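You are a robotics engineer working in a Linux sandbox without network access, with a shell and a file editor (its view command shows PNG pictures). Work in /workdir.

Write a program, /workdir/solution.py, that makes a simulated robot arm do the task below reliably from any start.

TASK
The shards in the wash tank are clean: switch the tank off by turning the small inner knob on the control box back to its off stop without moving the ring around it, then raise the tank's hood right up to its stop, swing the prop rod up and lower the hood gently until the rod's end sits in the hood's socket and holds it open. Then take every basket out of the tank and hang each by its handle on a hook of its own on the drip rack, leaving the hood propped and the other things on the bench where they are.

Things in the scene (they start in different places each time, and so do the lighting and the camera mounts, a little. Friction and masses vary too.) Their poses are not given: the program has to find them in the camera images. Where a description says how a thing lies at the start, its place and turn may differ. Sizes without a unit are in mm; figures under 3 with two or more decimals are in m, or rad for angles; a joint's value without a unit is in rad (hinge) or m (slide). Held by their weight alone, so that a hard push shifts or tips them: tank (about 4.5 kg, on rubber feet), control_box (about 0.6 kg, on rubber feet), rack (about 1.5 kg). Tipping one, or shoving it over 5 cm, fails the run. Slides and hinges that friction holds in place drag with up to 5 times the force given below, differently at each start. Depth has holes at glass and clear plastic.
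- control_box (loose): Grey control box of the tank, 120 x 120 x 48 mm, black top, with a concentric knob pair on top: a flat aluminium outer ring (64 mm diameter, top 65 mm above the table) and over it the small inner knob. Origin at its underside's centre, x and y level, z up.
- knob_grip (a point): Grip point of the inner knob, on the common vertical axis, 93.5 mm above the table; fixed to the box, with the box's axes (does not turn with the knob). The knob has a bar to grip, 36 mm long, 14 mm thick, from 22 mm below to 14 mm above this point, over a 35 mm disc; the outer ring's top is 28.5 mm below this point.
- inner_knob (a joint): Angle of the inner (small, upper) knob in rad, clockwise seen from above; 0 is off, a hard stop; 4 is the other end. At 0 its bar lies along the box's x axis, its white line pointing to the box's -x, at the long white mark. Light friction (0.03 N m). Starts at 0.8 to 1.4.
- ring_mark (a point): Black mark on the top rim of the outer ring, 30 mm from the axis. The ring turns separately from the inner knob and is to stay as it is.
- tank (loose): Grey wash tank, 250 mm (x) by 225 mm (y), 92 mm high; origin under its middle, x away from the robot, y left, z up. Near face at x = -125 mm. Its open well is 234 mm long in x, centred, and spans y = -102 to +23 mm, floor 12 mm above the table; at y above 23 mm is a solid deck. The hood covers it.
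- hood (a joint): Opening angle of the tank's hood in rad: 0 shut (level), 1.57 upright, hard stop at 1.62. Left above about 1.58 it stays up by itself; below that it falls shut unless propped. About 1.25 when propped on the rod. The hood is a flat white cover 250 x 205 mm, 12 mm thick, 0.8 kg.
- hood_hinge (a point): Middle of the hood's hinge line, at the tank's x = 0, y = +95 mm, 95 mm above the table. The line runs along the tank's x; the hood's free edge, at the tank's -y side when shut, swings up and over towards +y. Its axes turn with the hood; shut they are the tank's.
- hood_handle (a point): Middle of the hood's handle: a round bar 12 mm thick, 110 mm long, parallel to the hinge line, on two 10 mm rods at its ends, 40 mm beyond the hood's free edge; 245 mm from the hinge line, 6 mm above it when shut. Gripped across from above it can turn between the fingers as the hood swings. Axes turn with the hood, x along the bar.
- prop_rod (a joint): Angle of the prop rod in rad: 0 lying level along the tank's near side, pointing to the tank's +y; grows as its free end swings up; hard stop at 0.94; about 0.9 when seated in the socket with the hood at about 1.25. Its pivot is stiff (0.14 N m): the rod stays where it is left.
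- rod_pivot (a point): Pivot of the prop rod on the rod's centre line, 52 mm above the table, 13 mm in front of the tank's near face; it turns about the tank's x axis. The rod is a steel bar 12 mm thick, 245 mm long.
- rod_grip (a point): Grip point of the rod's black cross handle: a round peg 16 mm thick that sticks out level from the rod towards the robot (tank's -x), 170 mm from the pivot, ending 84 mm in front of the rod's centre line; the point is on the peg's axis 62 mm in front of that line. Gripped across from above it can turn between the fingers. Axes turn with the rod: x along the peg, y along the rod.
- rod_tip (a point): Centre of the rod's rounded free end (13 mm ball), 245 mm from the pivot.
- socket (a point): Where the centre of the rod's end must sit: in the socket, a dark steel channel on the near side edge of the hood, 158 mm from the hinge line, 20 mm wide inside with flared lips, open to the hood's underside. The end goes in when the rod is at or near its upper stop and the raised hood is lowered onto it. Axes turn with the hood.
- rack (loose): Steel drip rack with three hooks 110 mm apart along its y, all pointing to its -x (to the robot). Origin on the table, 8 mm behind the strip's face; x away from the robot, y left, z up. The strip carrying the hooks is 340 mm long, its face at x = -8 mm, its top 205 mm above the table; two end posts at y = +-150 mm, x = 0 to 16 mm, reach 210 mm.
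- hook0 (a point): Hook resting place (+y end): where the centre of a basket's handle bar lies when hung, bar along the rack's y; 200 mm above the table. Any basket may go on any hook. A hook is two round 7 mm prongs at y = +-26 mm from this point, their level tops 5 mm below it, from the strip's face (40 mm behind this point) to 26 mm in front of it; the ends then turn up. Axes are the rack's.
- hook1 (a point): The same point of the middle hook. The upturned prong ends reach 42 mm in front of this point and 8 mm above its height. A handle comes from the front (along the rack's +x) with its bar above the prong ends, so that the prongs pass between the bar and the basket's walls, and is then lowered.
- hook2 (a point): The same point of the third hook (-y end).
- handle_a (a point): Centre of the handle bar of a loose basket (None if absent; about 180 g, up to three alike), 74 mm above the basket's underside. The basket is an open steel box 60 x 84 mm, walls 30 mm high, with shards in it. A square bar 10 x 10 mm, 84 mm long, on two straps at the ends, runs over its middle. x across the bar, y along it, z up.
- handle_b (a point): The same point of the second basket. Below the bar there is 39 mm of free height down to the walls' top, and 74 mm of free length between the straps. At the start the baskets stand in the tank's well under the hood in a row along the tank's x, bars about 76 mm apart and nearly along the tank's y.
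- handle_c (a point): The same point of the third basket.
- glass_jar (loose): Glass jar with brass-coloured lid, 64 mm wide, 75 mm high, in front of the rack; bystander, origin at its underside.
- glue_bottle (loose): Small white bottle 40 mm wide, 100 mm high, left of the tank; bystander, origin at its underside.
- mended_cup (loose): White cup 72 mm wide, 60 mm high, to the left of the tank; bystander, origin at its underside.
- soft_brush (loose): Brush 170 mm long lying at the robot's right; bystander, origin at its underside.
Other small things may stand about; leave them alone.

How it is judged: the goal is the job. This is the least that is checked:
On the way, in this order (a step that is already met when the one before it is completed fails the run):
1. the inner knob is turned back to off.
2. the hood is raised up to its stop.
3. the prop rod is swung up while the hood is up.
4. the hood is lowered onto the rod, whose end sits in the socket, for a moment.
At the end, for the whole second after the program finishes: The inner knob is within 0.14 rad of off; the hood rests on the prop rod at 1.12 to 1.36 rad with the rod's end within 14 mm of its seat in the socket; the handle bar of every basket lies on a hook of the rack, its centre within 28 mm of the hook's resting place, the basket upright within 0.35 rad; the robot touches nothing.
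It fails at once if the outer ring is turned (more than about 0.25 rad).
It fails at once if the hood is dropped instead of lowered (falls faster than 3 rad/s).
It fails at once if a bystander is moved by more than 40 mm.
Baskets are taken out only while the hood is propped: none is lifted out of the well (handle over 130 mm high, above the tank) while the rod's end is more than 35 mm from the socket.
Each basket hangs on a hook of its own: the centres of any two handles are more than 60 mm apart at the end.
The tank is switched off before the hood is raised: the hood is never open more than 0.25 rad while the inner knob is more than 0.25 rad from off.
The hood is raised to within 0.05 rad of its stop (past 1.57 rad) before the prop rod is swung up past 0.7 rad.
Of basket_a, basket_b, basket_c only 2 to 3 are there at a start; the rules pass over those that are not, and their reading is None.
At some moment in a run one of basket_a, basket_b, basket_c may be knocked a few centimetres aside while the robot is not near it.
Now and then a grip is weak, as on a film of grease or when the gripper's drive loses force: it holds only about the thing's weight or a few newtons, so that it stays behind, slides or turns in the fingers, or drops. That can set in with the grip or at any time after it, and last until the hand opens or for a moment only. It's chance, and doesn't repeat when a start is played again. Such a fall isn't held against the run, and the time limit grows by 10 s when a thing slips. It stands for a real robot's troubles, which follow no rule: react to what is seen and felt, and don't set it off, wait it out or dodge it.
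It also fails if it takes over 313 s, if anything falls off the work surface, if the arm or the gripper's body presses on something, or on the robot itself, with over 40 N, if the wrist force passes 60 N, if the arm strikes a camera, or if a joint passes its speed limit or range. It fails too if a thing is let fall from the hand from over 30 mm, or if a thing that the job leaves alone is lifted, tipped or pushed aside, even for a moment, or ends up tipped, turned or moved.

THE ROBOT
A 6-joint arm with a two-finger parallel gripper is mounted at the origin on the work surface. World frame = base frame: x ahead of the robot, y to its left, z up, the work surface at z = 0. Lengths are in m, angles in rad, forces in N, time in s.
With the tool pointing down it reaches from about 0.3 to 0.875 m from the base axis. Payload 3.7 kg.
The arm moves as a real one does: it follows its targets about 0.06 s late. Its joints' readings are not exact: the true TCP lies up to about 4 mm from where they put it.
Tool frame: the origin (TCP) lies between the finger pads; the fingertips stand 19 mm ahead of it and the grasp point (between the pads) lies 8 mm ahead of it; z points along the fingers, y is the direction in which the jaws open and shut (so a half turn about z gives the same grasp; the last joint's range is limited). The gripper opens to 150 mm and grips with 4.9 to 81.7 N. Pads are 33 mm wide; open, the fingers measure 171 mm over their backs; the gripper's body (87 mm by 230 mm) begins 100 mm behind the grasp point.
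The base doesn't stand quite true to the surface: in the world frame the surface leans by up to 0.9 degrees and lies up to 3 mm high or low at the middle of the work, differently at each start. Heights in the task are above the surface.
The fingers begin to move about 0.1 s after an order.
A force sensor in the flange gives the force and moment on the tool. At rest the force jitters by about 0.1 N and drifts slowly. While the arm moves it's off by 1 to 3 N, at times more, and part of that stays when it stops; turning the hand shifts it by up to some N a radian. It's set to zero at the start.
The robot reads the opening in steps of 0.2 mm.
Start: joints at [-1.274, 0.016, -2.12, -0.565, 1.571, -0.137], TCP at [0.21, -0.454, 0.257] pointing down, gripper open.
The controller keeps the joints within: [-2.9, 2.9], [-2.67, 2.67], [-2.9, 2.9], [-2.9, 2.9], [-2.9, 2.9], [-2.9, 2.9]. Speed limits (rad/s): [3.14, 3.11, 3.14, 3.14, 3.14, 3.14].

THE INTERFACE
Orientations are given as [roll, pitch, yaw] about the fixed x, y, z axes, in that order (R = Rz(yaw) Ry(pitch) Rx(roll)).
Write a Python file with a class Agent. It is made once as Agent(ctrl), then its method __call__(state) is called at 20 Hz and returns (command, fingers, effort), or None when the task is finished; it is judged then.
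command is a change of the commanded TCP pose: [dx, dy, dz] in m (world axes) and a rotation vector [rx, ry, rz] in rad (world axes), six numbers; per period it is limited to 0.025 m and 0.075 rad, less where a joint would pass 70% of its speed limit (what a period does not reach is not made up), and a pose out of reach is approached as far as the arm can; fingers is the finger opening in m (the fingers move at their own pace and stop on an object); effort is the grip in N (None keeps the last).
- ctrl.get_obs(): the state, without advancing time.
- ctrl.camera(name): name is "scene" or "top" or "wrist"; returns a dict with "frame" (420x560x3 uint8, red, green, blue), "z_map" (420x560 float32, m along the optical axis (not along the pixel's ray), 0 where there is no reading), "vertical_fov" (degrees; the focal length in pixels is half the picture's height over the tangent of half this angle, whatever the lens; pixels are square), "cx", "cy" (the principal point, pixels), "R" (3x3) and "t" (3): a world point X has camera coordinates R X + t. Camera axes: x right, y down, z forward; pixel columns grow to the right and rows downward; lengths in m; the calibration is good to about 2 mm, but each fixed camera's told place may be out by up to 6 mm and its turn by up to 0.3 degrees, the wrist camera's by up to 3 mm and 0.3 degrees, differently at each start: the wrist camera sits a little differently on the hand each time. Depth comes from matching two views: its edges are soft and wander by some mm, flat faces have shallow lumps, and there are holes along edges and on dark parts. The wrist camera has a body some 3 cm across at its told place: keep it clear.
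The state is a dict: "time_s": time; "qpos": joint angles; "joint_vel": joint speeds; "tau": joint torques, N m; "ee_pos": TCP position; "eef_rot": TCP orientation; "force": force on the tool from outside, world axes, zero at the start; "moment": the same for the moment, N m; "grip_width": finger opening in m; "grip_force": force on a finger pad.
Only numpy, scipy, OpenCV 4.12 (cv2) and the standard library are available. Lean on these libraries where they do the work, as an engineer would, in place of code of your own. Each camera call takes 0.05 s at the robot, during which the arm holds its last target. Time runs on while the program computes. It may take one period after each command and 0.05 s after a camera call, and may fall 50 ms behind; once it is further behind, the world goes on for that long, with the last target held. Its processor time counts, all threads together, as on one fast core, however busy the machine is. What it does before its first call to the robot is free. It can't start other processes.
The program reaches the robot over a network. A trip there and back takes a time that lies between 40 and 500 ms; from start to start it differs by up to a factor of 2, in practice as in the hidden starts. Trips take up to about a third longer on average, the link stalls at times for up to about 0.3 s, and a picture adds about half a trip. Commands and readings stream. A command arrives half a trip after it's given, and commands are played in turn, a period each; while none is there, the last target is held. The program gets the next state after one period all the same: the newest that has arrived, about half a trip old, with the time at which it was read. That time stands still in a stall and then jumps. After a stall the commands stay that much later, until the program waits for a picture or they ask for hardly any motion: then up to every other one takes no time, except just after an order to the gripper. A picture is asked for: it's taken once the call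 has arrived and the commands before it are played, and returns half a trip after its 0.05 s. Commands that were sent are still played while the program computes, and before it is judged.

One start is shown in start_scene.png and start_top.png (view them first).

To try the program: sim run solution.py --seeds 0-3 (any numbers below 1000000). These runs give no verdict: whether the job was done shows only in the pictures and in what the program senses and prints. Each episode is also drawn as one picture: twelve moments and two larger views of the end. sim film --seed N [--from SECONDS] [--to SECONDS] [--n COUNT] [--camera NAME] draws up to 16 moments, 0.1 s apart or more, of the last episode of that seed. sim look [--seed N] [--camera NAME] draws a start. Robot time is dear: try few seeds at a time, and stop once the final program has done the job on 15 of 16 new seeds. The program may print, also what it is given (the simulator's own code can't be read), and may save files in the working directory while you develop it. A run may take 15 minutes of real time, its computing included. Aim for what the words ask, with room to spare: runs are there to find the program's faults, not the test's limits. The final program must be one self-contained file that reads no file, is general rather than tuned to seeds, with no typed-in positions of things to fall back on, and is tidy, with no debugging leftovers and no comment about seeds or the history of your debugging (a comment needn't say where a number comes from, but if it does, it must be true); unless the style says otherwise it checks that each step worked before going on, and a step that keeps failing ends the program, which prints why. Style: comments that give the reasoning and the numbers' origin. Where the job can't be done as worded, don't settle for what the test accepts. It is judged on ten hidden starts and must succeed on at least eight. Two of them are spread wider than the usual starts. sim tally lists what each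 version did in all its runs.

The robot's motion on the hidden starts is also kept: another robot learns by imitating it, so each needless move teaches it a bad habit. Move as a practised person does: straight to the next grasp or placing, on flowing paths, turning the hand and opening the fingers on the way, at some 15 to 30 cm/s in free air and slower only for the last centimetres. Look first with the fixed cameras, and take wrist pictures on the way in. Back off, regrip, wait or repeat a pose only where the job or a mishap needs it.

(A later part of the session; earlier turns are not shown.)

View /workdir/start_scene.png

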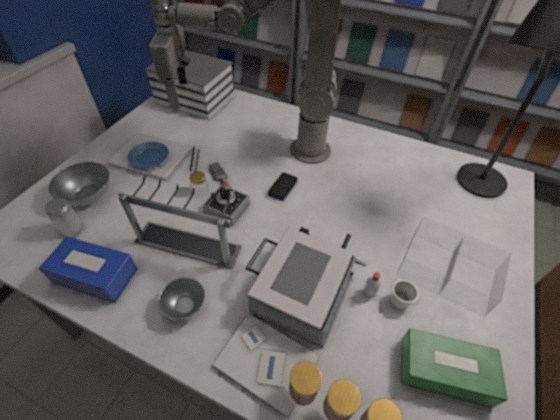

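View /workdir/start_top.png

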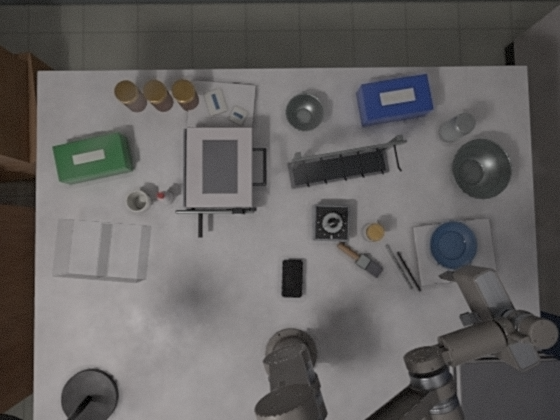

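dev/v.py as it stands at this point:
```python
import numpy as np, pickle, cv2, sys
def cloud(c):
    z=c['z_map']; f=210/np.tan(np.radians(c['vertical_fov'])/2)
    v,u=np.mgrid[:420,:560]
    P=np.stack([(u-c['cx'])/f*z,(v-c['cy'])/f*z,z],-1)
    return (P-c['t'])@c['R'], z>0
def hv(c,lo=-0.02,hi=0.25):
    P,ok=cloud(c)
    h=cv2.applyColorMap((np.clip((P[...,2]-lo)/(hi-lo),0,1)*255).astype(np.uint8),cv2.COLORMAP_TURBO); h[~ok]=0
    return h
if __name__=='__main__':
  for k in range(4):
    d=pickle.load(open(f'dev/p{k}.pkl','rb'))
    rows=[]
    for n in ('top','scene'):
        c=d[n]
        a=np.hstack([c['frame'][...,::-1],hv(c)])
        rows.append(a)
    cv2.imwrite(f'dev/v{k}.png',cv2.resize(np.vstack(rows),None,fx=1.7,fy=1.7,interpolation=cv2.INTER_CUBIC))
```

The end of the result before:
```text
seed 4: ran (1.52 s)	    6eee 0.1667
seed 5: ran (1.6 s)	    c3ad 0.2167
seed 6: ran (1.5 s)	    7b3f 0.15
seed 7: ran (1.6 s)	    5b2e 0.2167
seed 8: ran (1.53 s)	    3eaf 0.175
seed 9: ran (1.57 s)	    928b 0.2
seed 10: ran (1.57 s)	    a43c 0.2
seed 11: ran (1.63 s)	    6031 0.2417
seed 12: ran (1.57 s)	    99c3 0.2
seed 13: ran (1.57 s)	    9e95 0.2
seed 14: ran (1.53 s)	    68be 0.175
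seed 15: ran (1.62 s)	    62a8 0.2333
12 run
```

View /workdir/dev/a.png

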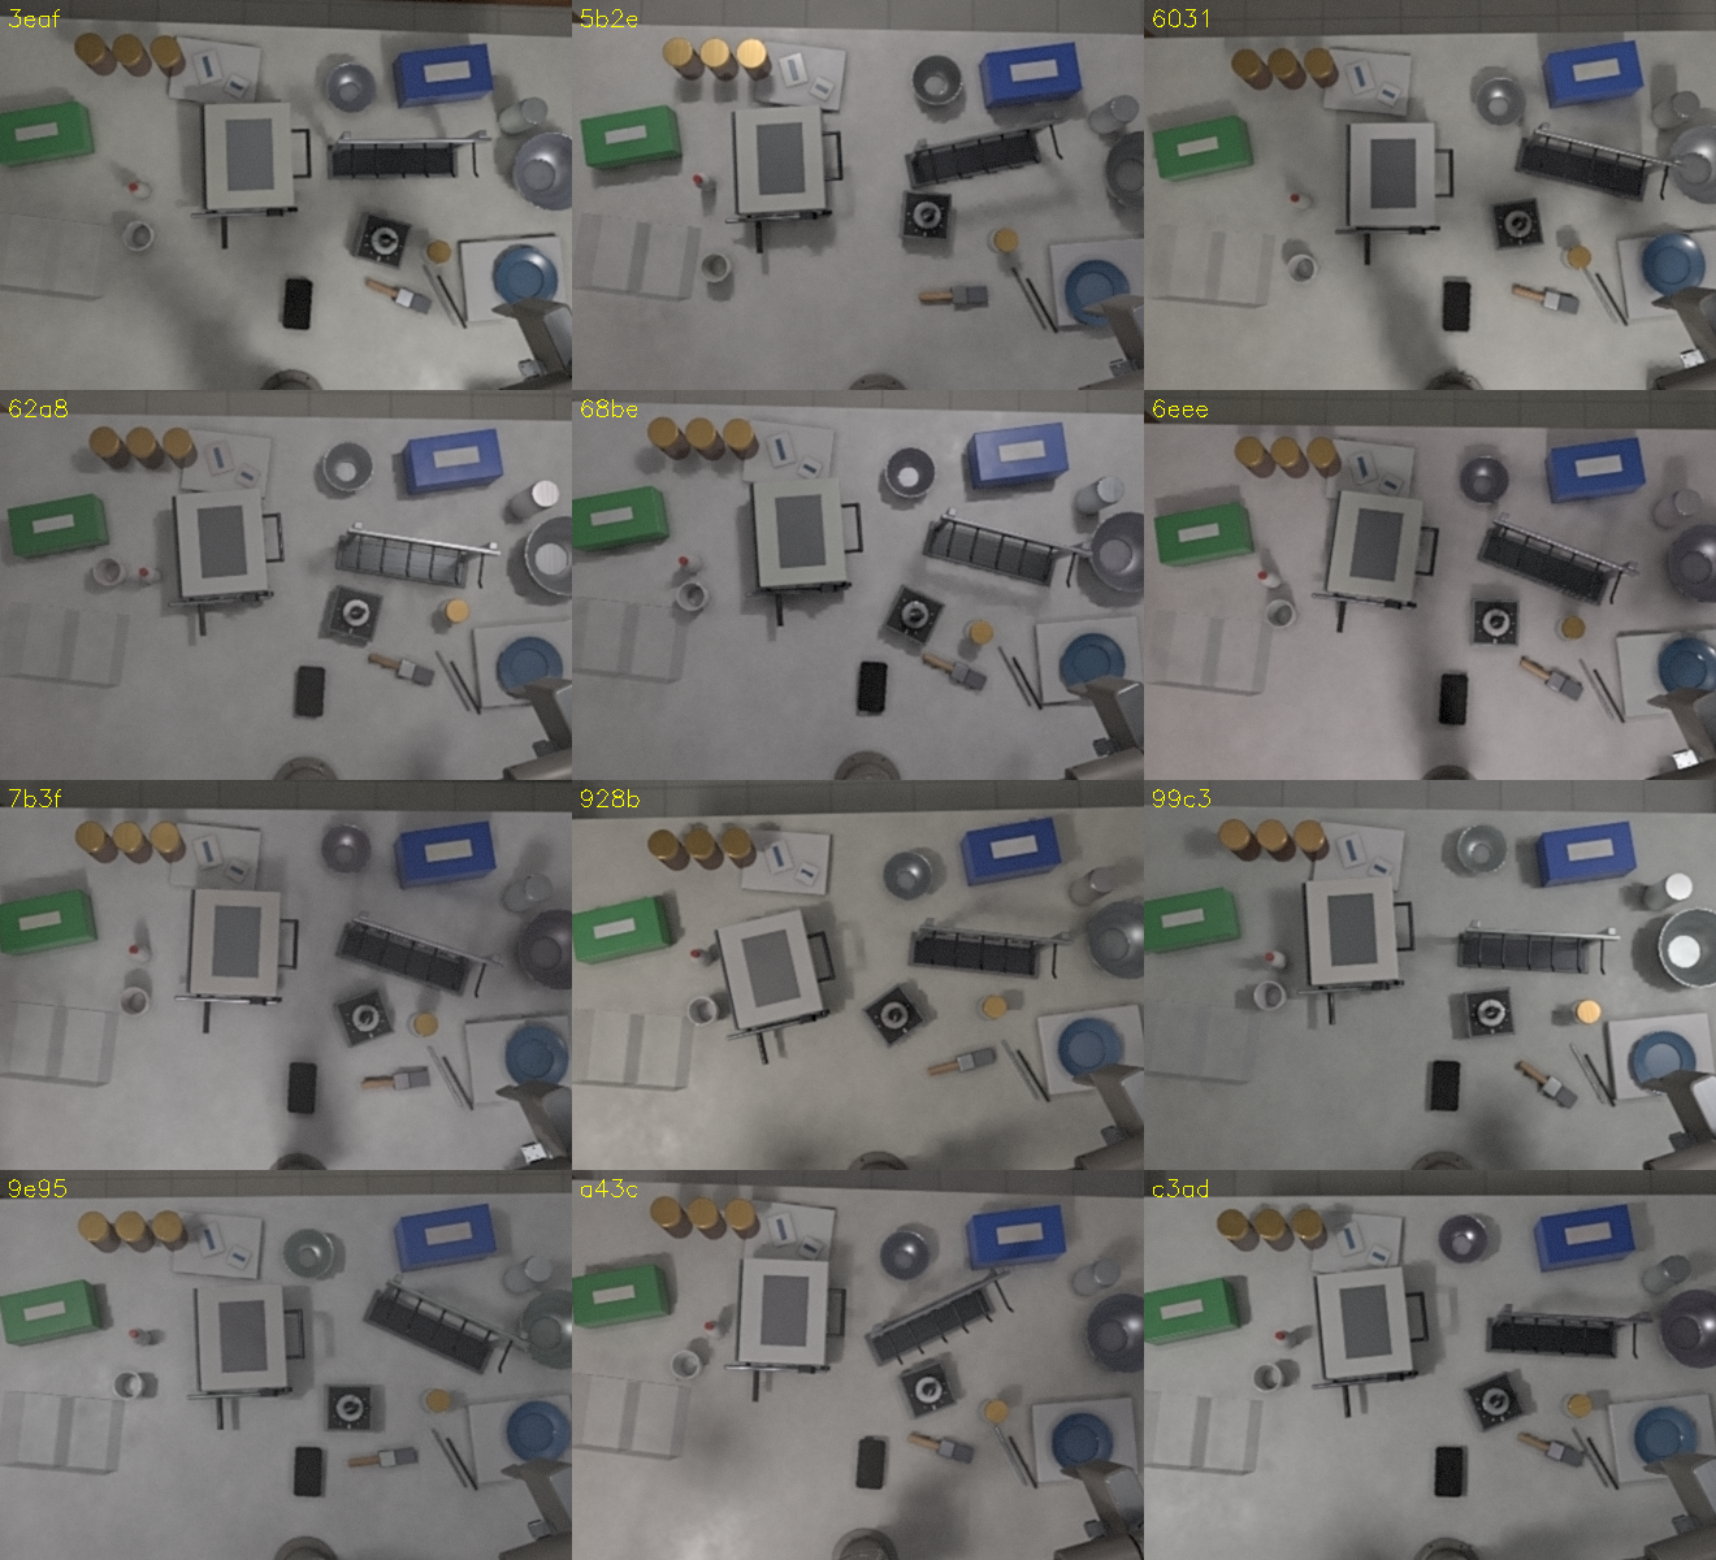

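```bash
cd /workdir; cat > dev/c.py <<'E'
import numpy as np, pickle, cv2, glob, time, sys
sys.path.insert(0,'dev')
from v import cloud
def plane(P,ok):
    Q=P[::4,::4][ok[::4,::4]]
    Q=Q[(Q[:,0]>0.1)&(Q[:,0]<0.85)&(abs(Q[:,1])<0.6)]
    A=np.c_[Q[:,:2],np.ones(len(Q))]; w=np.zeros(3)
    for tol in (0.03,0.012,0.006,0.004,0.004):
        m=abs(Q[:,2]-A@w)<tol
        w=np.linalg.lstsq(A[m],Q[m,2],rcond=None)[0]
    return w,np.std((Q[:,2]-A@w)[m])
def rect(p):
    (c,s,a)=cv2.minAreaRect(p[:,:2].astype(np.float32)); return np.array(c),np.array(s),np.radians(a)
for f in sorted(glob.glob('dev/t_*.pkl'))+sorted(glob.glob('dev/p?.pkl')):
    d=pickle.load(open(f,'rb')); P,ok=cloud(d['top']); w,sd=plane(P,ok)
    h=P[...,2]-P[...,:2]@w[:2]-w[2]
    out=f[4:]+' '+str(np.round([w[0]*57.3,w[1]*57.3,1000*(w[2]+.5*w[0]),sd*1000],2))
    if 'scene' in d:
        w2,sd=plane(*cloud(d['scene'])); print('  scene',np.round([w2[0]*57.3,w2[1]*57.3,1000*(w2[2]+.5*w2[0]),sd*1000],2))
    res={}
    for name,lo,hi,k in(('hood',.09,.125,7),('box',.03,.12,5),('rack',.18,.225,1)):
        m=(ok&(h>lo)&(h<hi)&(P[...,0]>.2)).astype(np.uint8)
        m=cv2.morphologyEx(m,cv2.MORPH_CLOSE,np.ones((3,3),np.uint8))
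        m2=cv2.morphologyEx(m,cv2.MORPH_OPEN,np.ones((k,k),np.uint8))
        n,l,s,_=cv2.connectedComponentsWithStats(m2); best=None
        for i in range(1,n):
            q=(l==i)&ok&(h>lo)&(h<hi)
            if q.sum()<60: continue
            c,sz,a=rect(P[q]); t={'hood':(.205,.25),'box':(.12,.12),'rack':(.03,.34)}[name]
            e=np.abs(np.sort(sz)-t).sum()
            if best is None or e<best[0]: best=(e,c,sz,a,np.median(h[q]))
        e,c,sz,a,hh=best; a=(a+np.pi/4)%(np.pi/2)-np.pi/4; res[name]=(c,a)
        out+=f' | {name} {c.round(3)} {np.sort(sz).round(3)} {a:.2f} h{hh*1000:.0f}'
    c,a=res['rack']; R=np.array([[np.cos(a),np.sin(a)],[-np.sin(a),np.cos(a)]])
    ch,ah=res['hood']; hd=ch+.1425*np.array([np.sin(ah),-np.cos(ah)])
    print(out,'box in rack',(R@(res['box'][0]-c)).round(3),'handle',(R@(hd-c)).round(3))
E
python3 dev/c.py; python3 -c "
import pickle,cv2,numpy as np
d=pickle.load(open('dev/p1.pkl','rb'))
a=cv2.resize(d['top']['frame'][240:400,400:560,::-1],None,fx=4,fy=4,interpolation=2)
b=cv2.resize(d['scene']['frame'][0:160,120:280,::-1],None,fx=4,fy=4,interpolation=2)
c=cv2.resize(d['wrist']['frame'][...,::-1],(853,640),interpolation=2)
cv2.imwrite('dev/a.png',np.clip(np.hstack([a,b,c])*1.5,0,255))"
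```

View /workdir/dev/a.png

```text
t_3eaf.pkl [-0.28 -0.12  2.79  2.06] | hood [0.609 0.125] [0.214 0.266] 0.05 h107 | box [ 0.417 -0.218] [0.12  0.129] -0.26 h49 | rack [ 0.645 -0.249] [0.03  0.339] 0.06 h194 box in rack [-0.225  0.044] handle [-0.016  0.233]
t_5b2e.pkl [0.61 0.61 3.82 2.07] | hood [0.59  0.252] [0.217 0.269] 0.10 h107 | box [ 0.482 -0.11 ] [0.122 0.123] -0.05 h49 | rack [ 0.655 -0.227] [0.029 0.333] 0.23 h192 box in rack [-0.141  0.154] handle [0.03  0.339]
t_6031.pkl [ 0.15 -0.35 -6.36  2.1 ] | hood [0.566 0.155] [0.212 0.268] -0.01 h107 | box [ 0.452 -0.163] [0.119 0.122] 0.07 h50 | rack [ 0.616 -0.348] [0.029 0.34 ] -0.27 h196 box in rack [-0.208  0.133] handle [-0.147  0.333]
t_62a8.pkl [-0.    0.8  -4.94  2.06] | hood [0.607 0.223] [0.216 0.271] 0.10 h107 | box [ 0.448 -0.114] [0.122 0.123] -0.25 h50 | rack [ 0.609 -0.248] [0.027 0.332] -0.12 h194 box in rack [-0.176  0.114] handle [-0.028  0.328]
t_68be.pkl [ 0.45 -0.44 -1.77  2.04] | hood [0.618 0.187] [0.214 0.267] 0.08 h107 | box [ 0.431 -0.105] [0.12  0.125] -0.44 h49 | rack [ 0.617 -0.307] [0.028 0.336] -0.22 h195 box in rack [-0.225  0.157] handle [-0.065  0.346]
t_6eee.pkl [-0.69 -0.19  4.03  2.09] | hood [0.617 0.193] [0.214 0.27 ] -0.13 h107 | box [ 0.441 -0.108] [0.122 0.122] -0.03 h50 | rack [ 0.612 -0.249] [0.029 0.33 ] -0.37 h193 box in rack [-0.21   0.069] handle [-0.12   0.275]
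t_7b3f.pkl [-0.56 -0.15  5.73  2.05] | hood [0.599 0.159] [0.21  0.268] -0.03 h107 | box [ 0.427 -0.163] [0.12  0.122] 0.36 h49 | rack [ 0.601 -0.282] [0.024 0.336] -0.30 h194 box in rack [-0.201  0.063] handle [-0.092  0.284]
t_928b.pkl [-0.54 -0.34 -2.05  2.06] | hood [0.545 0.258] [0.222 0.269] 0.18 h107 | box [ 0.433 -0.047] [0.12  0.124] 0.56 h50 | rack [ 0.607 -0.269] [0.028 0.339] -0.13 h195 box in rack [-0.201  0.197] handle [-0.087  0.379]
t_99c3.pkl [ 0.7  -0.25 -1.39  2.09] | hood [0.63  0.231] [0.213 0.256] 0.05 h107 | box [ 0.436 -0.113] [0.123 0.129] 0.08 h50 | rack [ 0.613 -0.209] [0.024 0.33 ] -0.05 h194 box in rack [-0.181  0.087] handle [0.01  0.299]
t_9e95.pkl [-0.25  0.21  9.99  2.06] | hood [0.583 0.157] [0.209 0.267] 0.00 h107 | box [ 0.416 -0.108] [0.117 0.122] -0.01 h50 | rack [ 0.629 -0.337] [0.032 0.332] -0.42 h194 box in rack [-0.288  0.121] handle [-0.187  0.302]
t_a43c.pkl [-0.64  0.52 -2.4   2.02] | hood [0.62  0.219] [0.214 0.274] -0.03 h107 | box [ 0.445 -0.146] [0.12  0.126] 0.36 h50 | rack [ 0.678 -0.233] [0.023 0.138] 0.60 h192 box in rack [-0.142  0.203] handle [0.124 0.291]
t_c3ad.pkl [-0.02  0.72 -1.22  2.05] | hood [0.611 0.194] [0.213 0.265] 0.08 h107 | box [ 0.424 -0.123] [0.125 0.125] 0.37 h50 | rack [ 0.61  -0.284] [0.027 0.329] -0.08 h193 box in rack [-0.199  0.145] handle [-0.015  0.336]
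  scene [ 0.2   0.84 -5.89  1.95]
p0.pkl [0.3  0.6  1.73 2.08] | hood [0.512 0.291] [0.218 0.269] 0.34 h107 | box [ 0.472 -0.032] [0.122 0.124] 0.08 h50 | rack [ 0.63  -0.212] [0.03  0.331] -0.38 h195 box in rack [-0.213  0.109] handle [-0.202  0.317]
  scene [-0.28  0.65 10.13  1.9 ]
p1.pkl [0.   0.54 6.98 2.08] | hood [0.588 0.291] [0.215 0.265] 0.04 h107 | box [0.461 0.011] [0.121 0.124] -0.30 h49 | rack [ 0.591 -0.139] [0.019 0.122] 0.20 h191 box in rack [-0.097  0.173] handle [0.061 0.281]
  scene [0.92 0.13 0.8  1.94]
p2.pkl [0.86 0.06 3.02 2.06] | hood [0.576 0.216] [0.213 0.266] 0.14 h107 | box [ 0.463 -0.113] [0.123 0.125] 0.15 h50 | rack [ 0.654 -0.24 ] [0.027 0.334] 0.05 h193 box in rack [-0.184  0.136] handle [-0.043  0.317]
  scene [ -0.62   0.09 -10.02   1.86]
p3.pkl [-0.77  0.22  0.63  2.08] | hood [0.607 0.237] [0.214 0.269] 0.10 h106 | box [ 0.433 -0.138] [0.12 0.12] 0.04 h49 | rack [ 0.685 -0.179] [0.029 0.33 ] 0.12 h193 box in rack [-0.246  0.07 ] handle [-0.032  0.28 ]
[ WARN:0@0.046] global loadsave.cpp:1063 imwrite_ Unsupported depth image for selected encoder is fallbacked to CV_8U.
```

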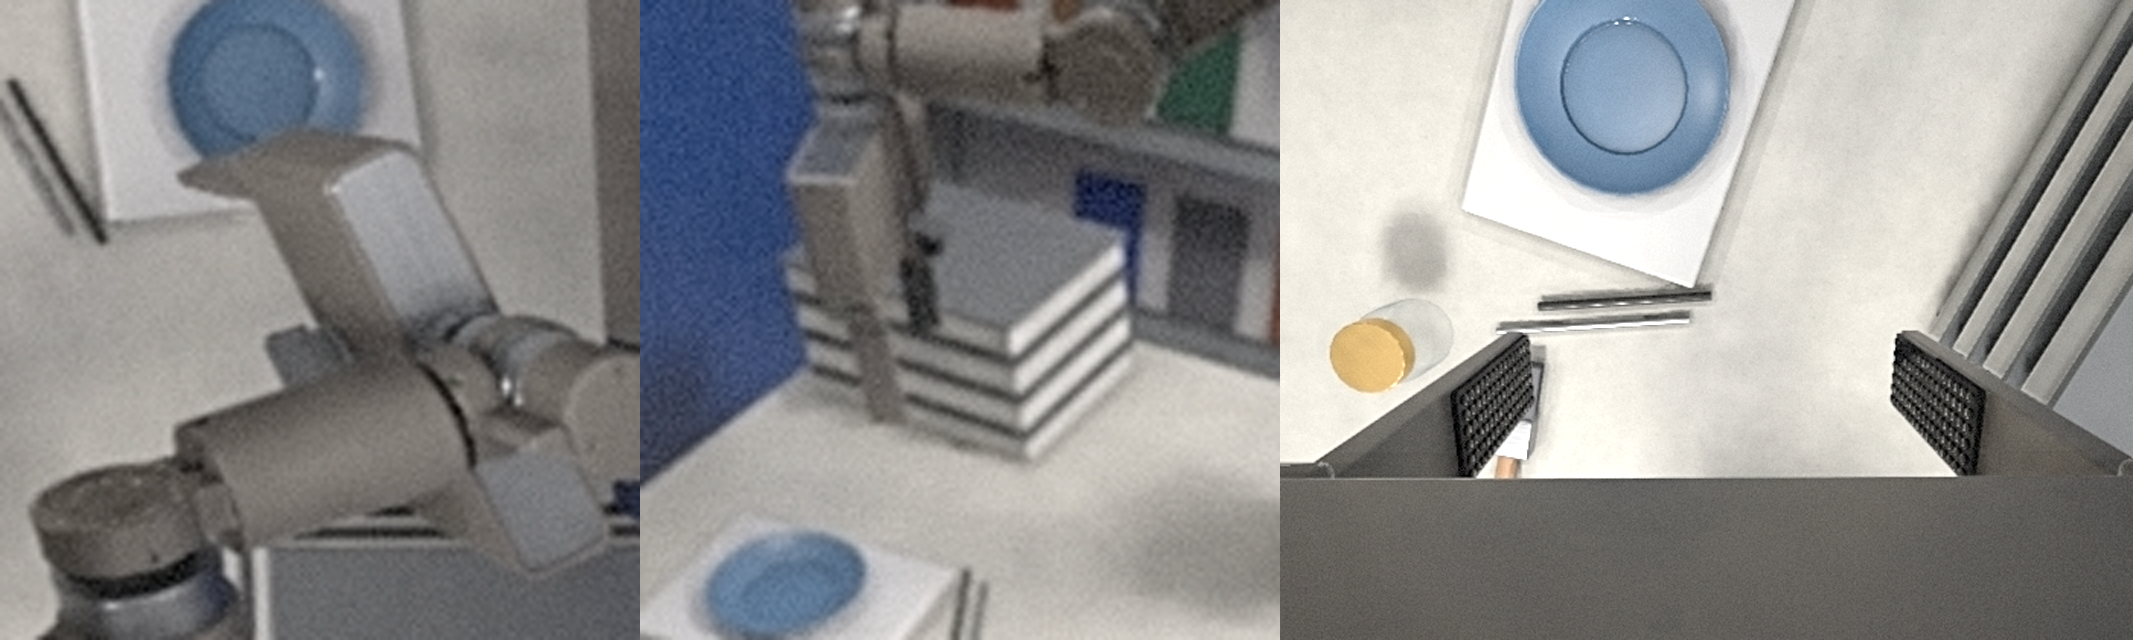

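```bash
cd /workdir; cat > dev/core0.py <<'E'
import numpy as np, cv2, pickle
from scipy.spatial.transform import Rotation as Rot
DT=0.05; TURN_ARM=0.25
def hand_rot(q): return Rot.from_euler('xyz',[q[5]+np.pi,q[4],q[3]])
def cloud(c):
    z=c['z_map']; f=210/np.tan(np.radians(c['vertical_fov'])/2)
    v,u=np.mgrid[:420,:560]
    P=np.stack([(u-c['cx'])/f*z,(v-c['cy'])/f*z,z],-1)
    return (P-c['t'])@c['R'], z>0
class Agent:
    def __init__(s,c):
        s.c=c; s.g=s.run(); s.w=0.15; s.log=[]; s.pics={}
    def __call__(s,st):
        s.st=st
        r=next(s.g,None)
        s.log.append((st,s.q.copy(),s.w))
        if r is None: pickle.dump((s.log,s.pics),open('/workdir/dev/e0.pkl','wb'))
        return r
    def step(s,q):
        R0,R1=hand_rot(s.q),hand_rot(q)
        d=(q[:3]-R1.apply([0,0,.008]))-(s.q[:3]-R0.apply([0,0,.008])); s.q=q
        return np.r_[d,(R1*R0.inv()).as_rotvec()],s.w,20
    def go(s,q,v=.25):
        q=np.array(q,float); q0=s.q; L=np.linalg.norm((q-q0)*[1,1,1,.25,.25,.25]); n=int(L/v*1.5/DT)+4
        for i in range(1,n+1):
            t=i/n; yield s.step(q0+(q-q0)*t*t*(3-2*t))
    def pic(s,n): s.pics[n]=s.c.camera('wrist'); s.pics[n]['st']=s.c.get_obs(); s.pics[n]['q']=s.q
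    def run(s):
        st=s.st; R=Rot.from_euler('xyz',st['eef_rot']); e=(R*Rot.from_euler('x',-np.pi)).as_euler('xyz')
        s.q=np.r_[st['ee_pos']+R.apply([0,0,.008]),e[2],e[1],e[0]]
        s.pics['top']=s.c.camera('top'); s.pics['scene']=s.c.camera('scene'); s.pic('start')
        s.w=.045
        yield from s.go([.424,-.123,.17,-.7,0,0]); s.pic('box')
        yield from s.go([.424,-.123,.15,.3,-.35,0]); s.pic('box2')
        a=.08; c=np.array([.611,.194]); X=np.array([np.cos(a),np.sin(a)]); Y=np.array([-X[1],X[0]])
        yield from s.go([*(c-.14*Y-.05*X),.2,a,0,-.26]); s.pic('hood')
        yield from s.go([*(c-.14*Y),.17,a,0,-.26]); s.pic('hood2')
        yield from s.go([*(c-.2*X+.03*Y),.17,a,0,0]); s.pic('rod')
        yield from s.go([*(c-.2*X-.05*Y),.27,a,-.3,0]); s.pic('rod2')
        s.w=.01
        yield from s.go([.48,-.27,.25,-.08-1.57,.35,0]); s.pic('rack')
        for i in range(10): yield s.step(s.q)
        s.pic('rack2')
E
sim run dev/core0.py --seeds 5; python3 - <<'E'
import pickle,cv2,numpy as np,sys
sys.path.insert(0,'dev')
from v import hv
log,p=pickle.load(open('dev/e0.pkl','rb'))
ks=['box','box2','hood','hood2','rod','rod2','rack','start']
im=[np.hstack([p[k]['frame'][...,::-1],hv(p[k])]) for k in ks]
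cv2.imwrite('dev/a.png',np.vstack([np.hstack(im[i:i+2]) for i in range(0,8,2)]))
for k in p:
    if 'st' in p[k]: print(k,p[k]['st']['time_s'],p[k]['st']['ee_pos'],p[k]['q'],p[k]['st']['force'].round(2),p[k]['st']['moment'].round(3),p[k]['st']['qpos'].round(2))
E
```

View /workdir/dev/a.png

```text
seed 5: ran (18.52 s)
  peaks (forces smoothed over 0.04 s; joint_speed as a share of its limit): {'wrist_N': 1.28, 'joint_speed': 0.32}
seed 5 drawn, picture: /workdir/pics/film_17_5.png
1 run
start 0.825 [ 0.21003244 -0.45316145  0.2567507 ] [ 2.10031936e-01 -4.53157443e-01  2.48771153e-01 -1.13696782e+00
  1.74731797e-03  2.57866269e-04] [ 0.02 -0.    0.3 ] [-0.006  0.003  0.007] [-1.27  0.02 -2.12 -0.56  1.57 -0.14]
box 3.7833 [ 0.42409893 -0.12336018  0.1786589 ] [ 0.424 -0.123  0.17  -0.7    0.     0.   ] [-1.57 -1.63 -0.14] [-0.085  0.091  0.063] [-0.44  0.04 -2.42 -0.89  1.57  0.26]
box2 5.8417 [ 0.4216291  -0.12450523  0.15832397] [ 0.424 -0.123  0.15   0.3   -0.35   0.   ] [-4.07 -5.28 -1.28] [-0.474  0.632  0.186] [-0.61  0.26 -2.73 -1.64  1.84 -0.88]
hood 7.9 [0.57253664 0.0525997  0.20859592] [ 0.57234797  0.05045203  0.2         0.08        0.         -0.26      ] [-2.63 -1.63 -0.49] [0.175 0.194 0.086] [ 0.09  0.28 -2.01 -0.72  1.31  0.01]
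hood2 8.7083 [0.62204117 0.05596499 0.17690368] [ 0.62218806  0.05444776  0.17        0.08        0.         -0.26      ] [-2.01 -1.99 -0.21] [0.176 0.179 0.075] [ 0.09  0.44 -1.89 -0.76  1.31  0.01]
rod 10.8167 [0.40926623 0.20753623 0.17878442] [0.40924222 0.20792111 0.17       0.08       0.         0.        ] [-1.94 -3.92  0.25] [-0.215  0.101  0.164] [ 0.32  0.08 -2.37 -0.89  1.57  0.24]
rod2 12.175 [0.41343109 0.12712734 0.27890995] [ 0.41563539  0.12817698  0.27        0.08       -0.3         0.        ] [-3.98 -3.6  -1.84] [-0.294  0.58   0.152] [ 0.15 -0.23 -2.53 -1.03  1.55  0.07]
rack 16.3333 [ 0.47991934 -0.2732407   0.25821146] [ 0.48 -0.27  0.25 -1.65  0.35  0.  ] [ 1.94 -2.65  0.47] [-0.485 -0.092 -0.173] [-0.77  0.21 -1.78 -0.19  1.84  0.85]
rack2 17.1333 [ 0.47991341 -0.27323415  0.25821776] [ 0.48 -0.27  0.25 -1.65  0.35  0.  ] [ 1.91 -2.31  0.55] [-0.48  -0.092 -0.174] [-0.77  0.21 -1.78 -0.19  1.84  0.85]
```

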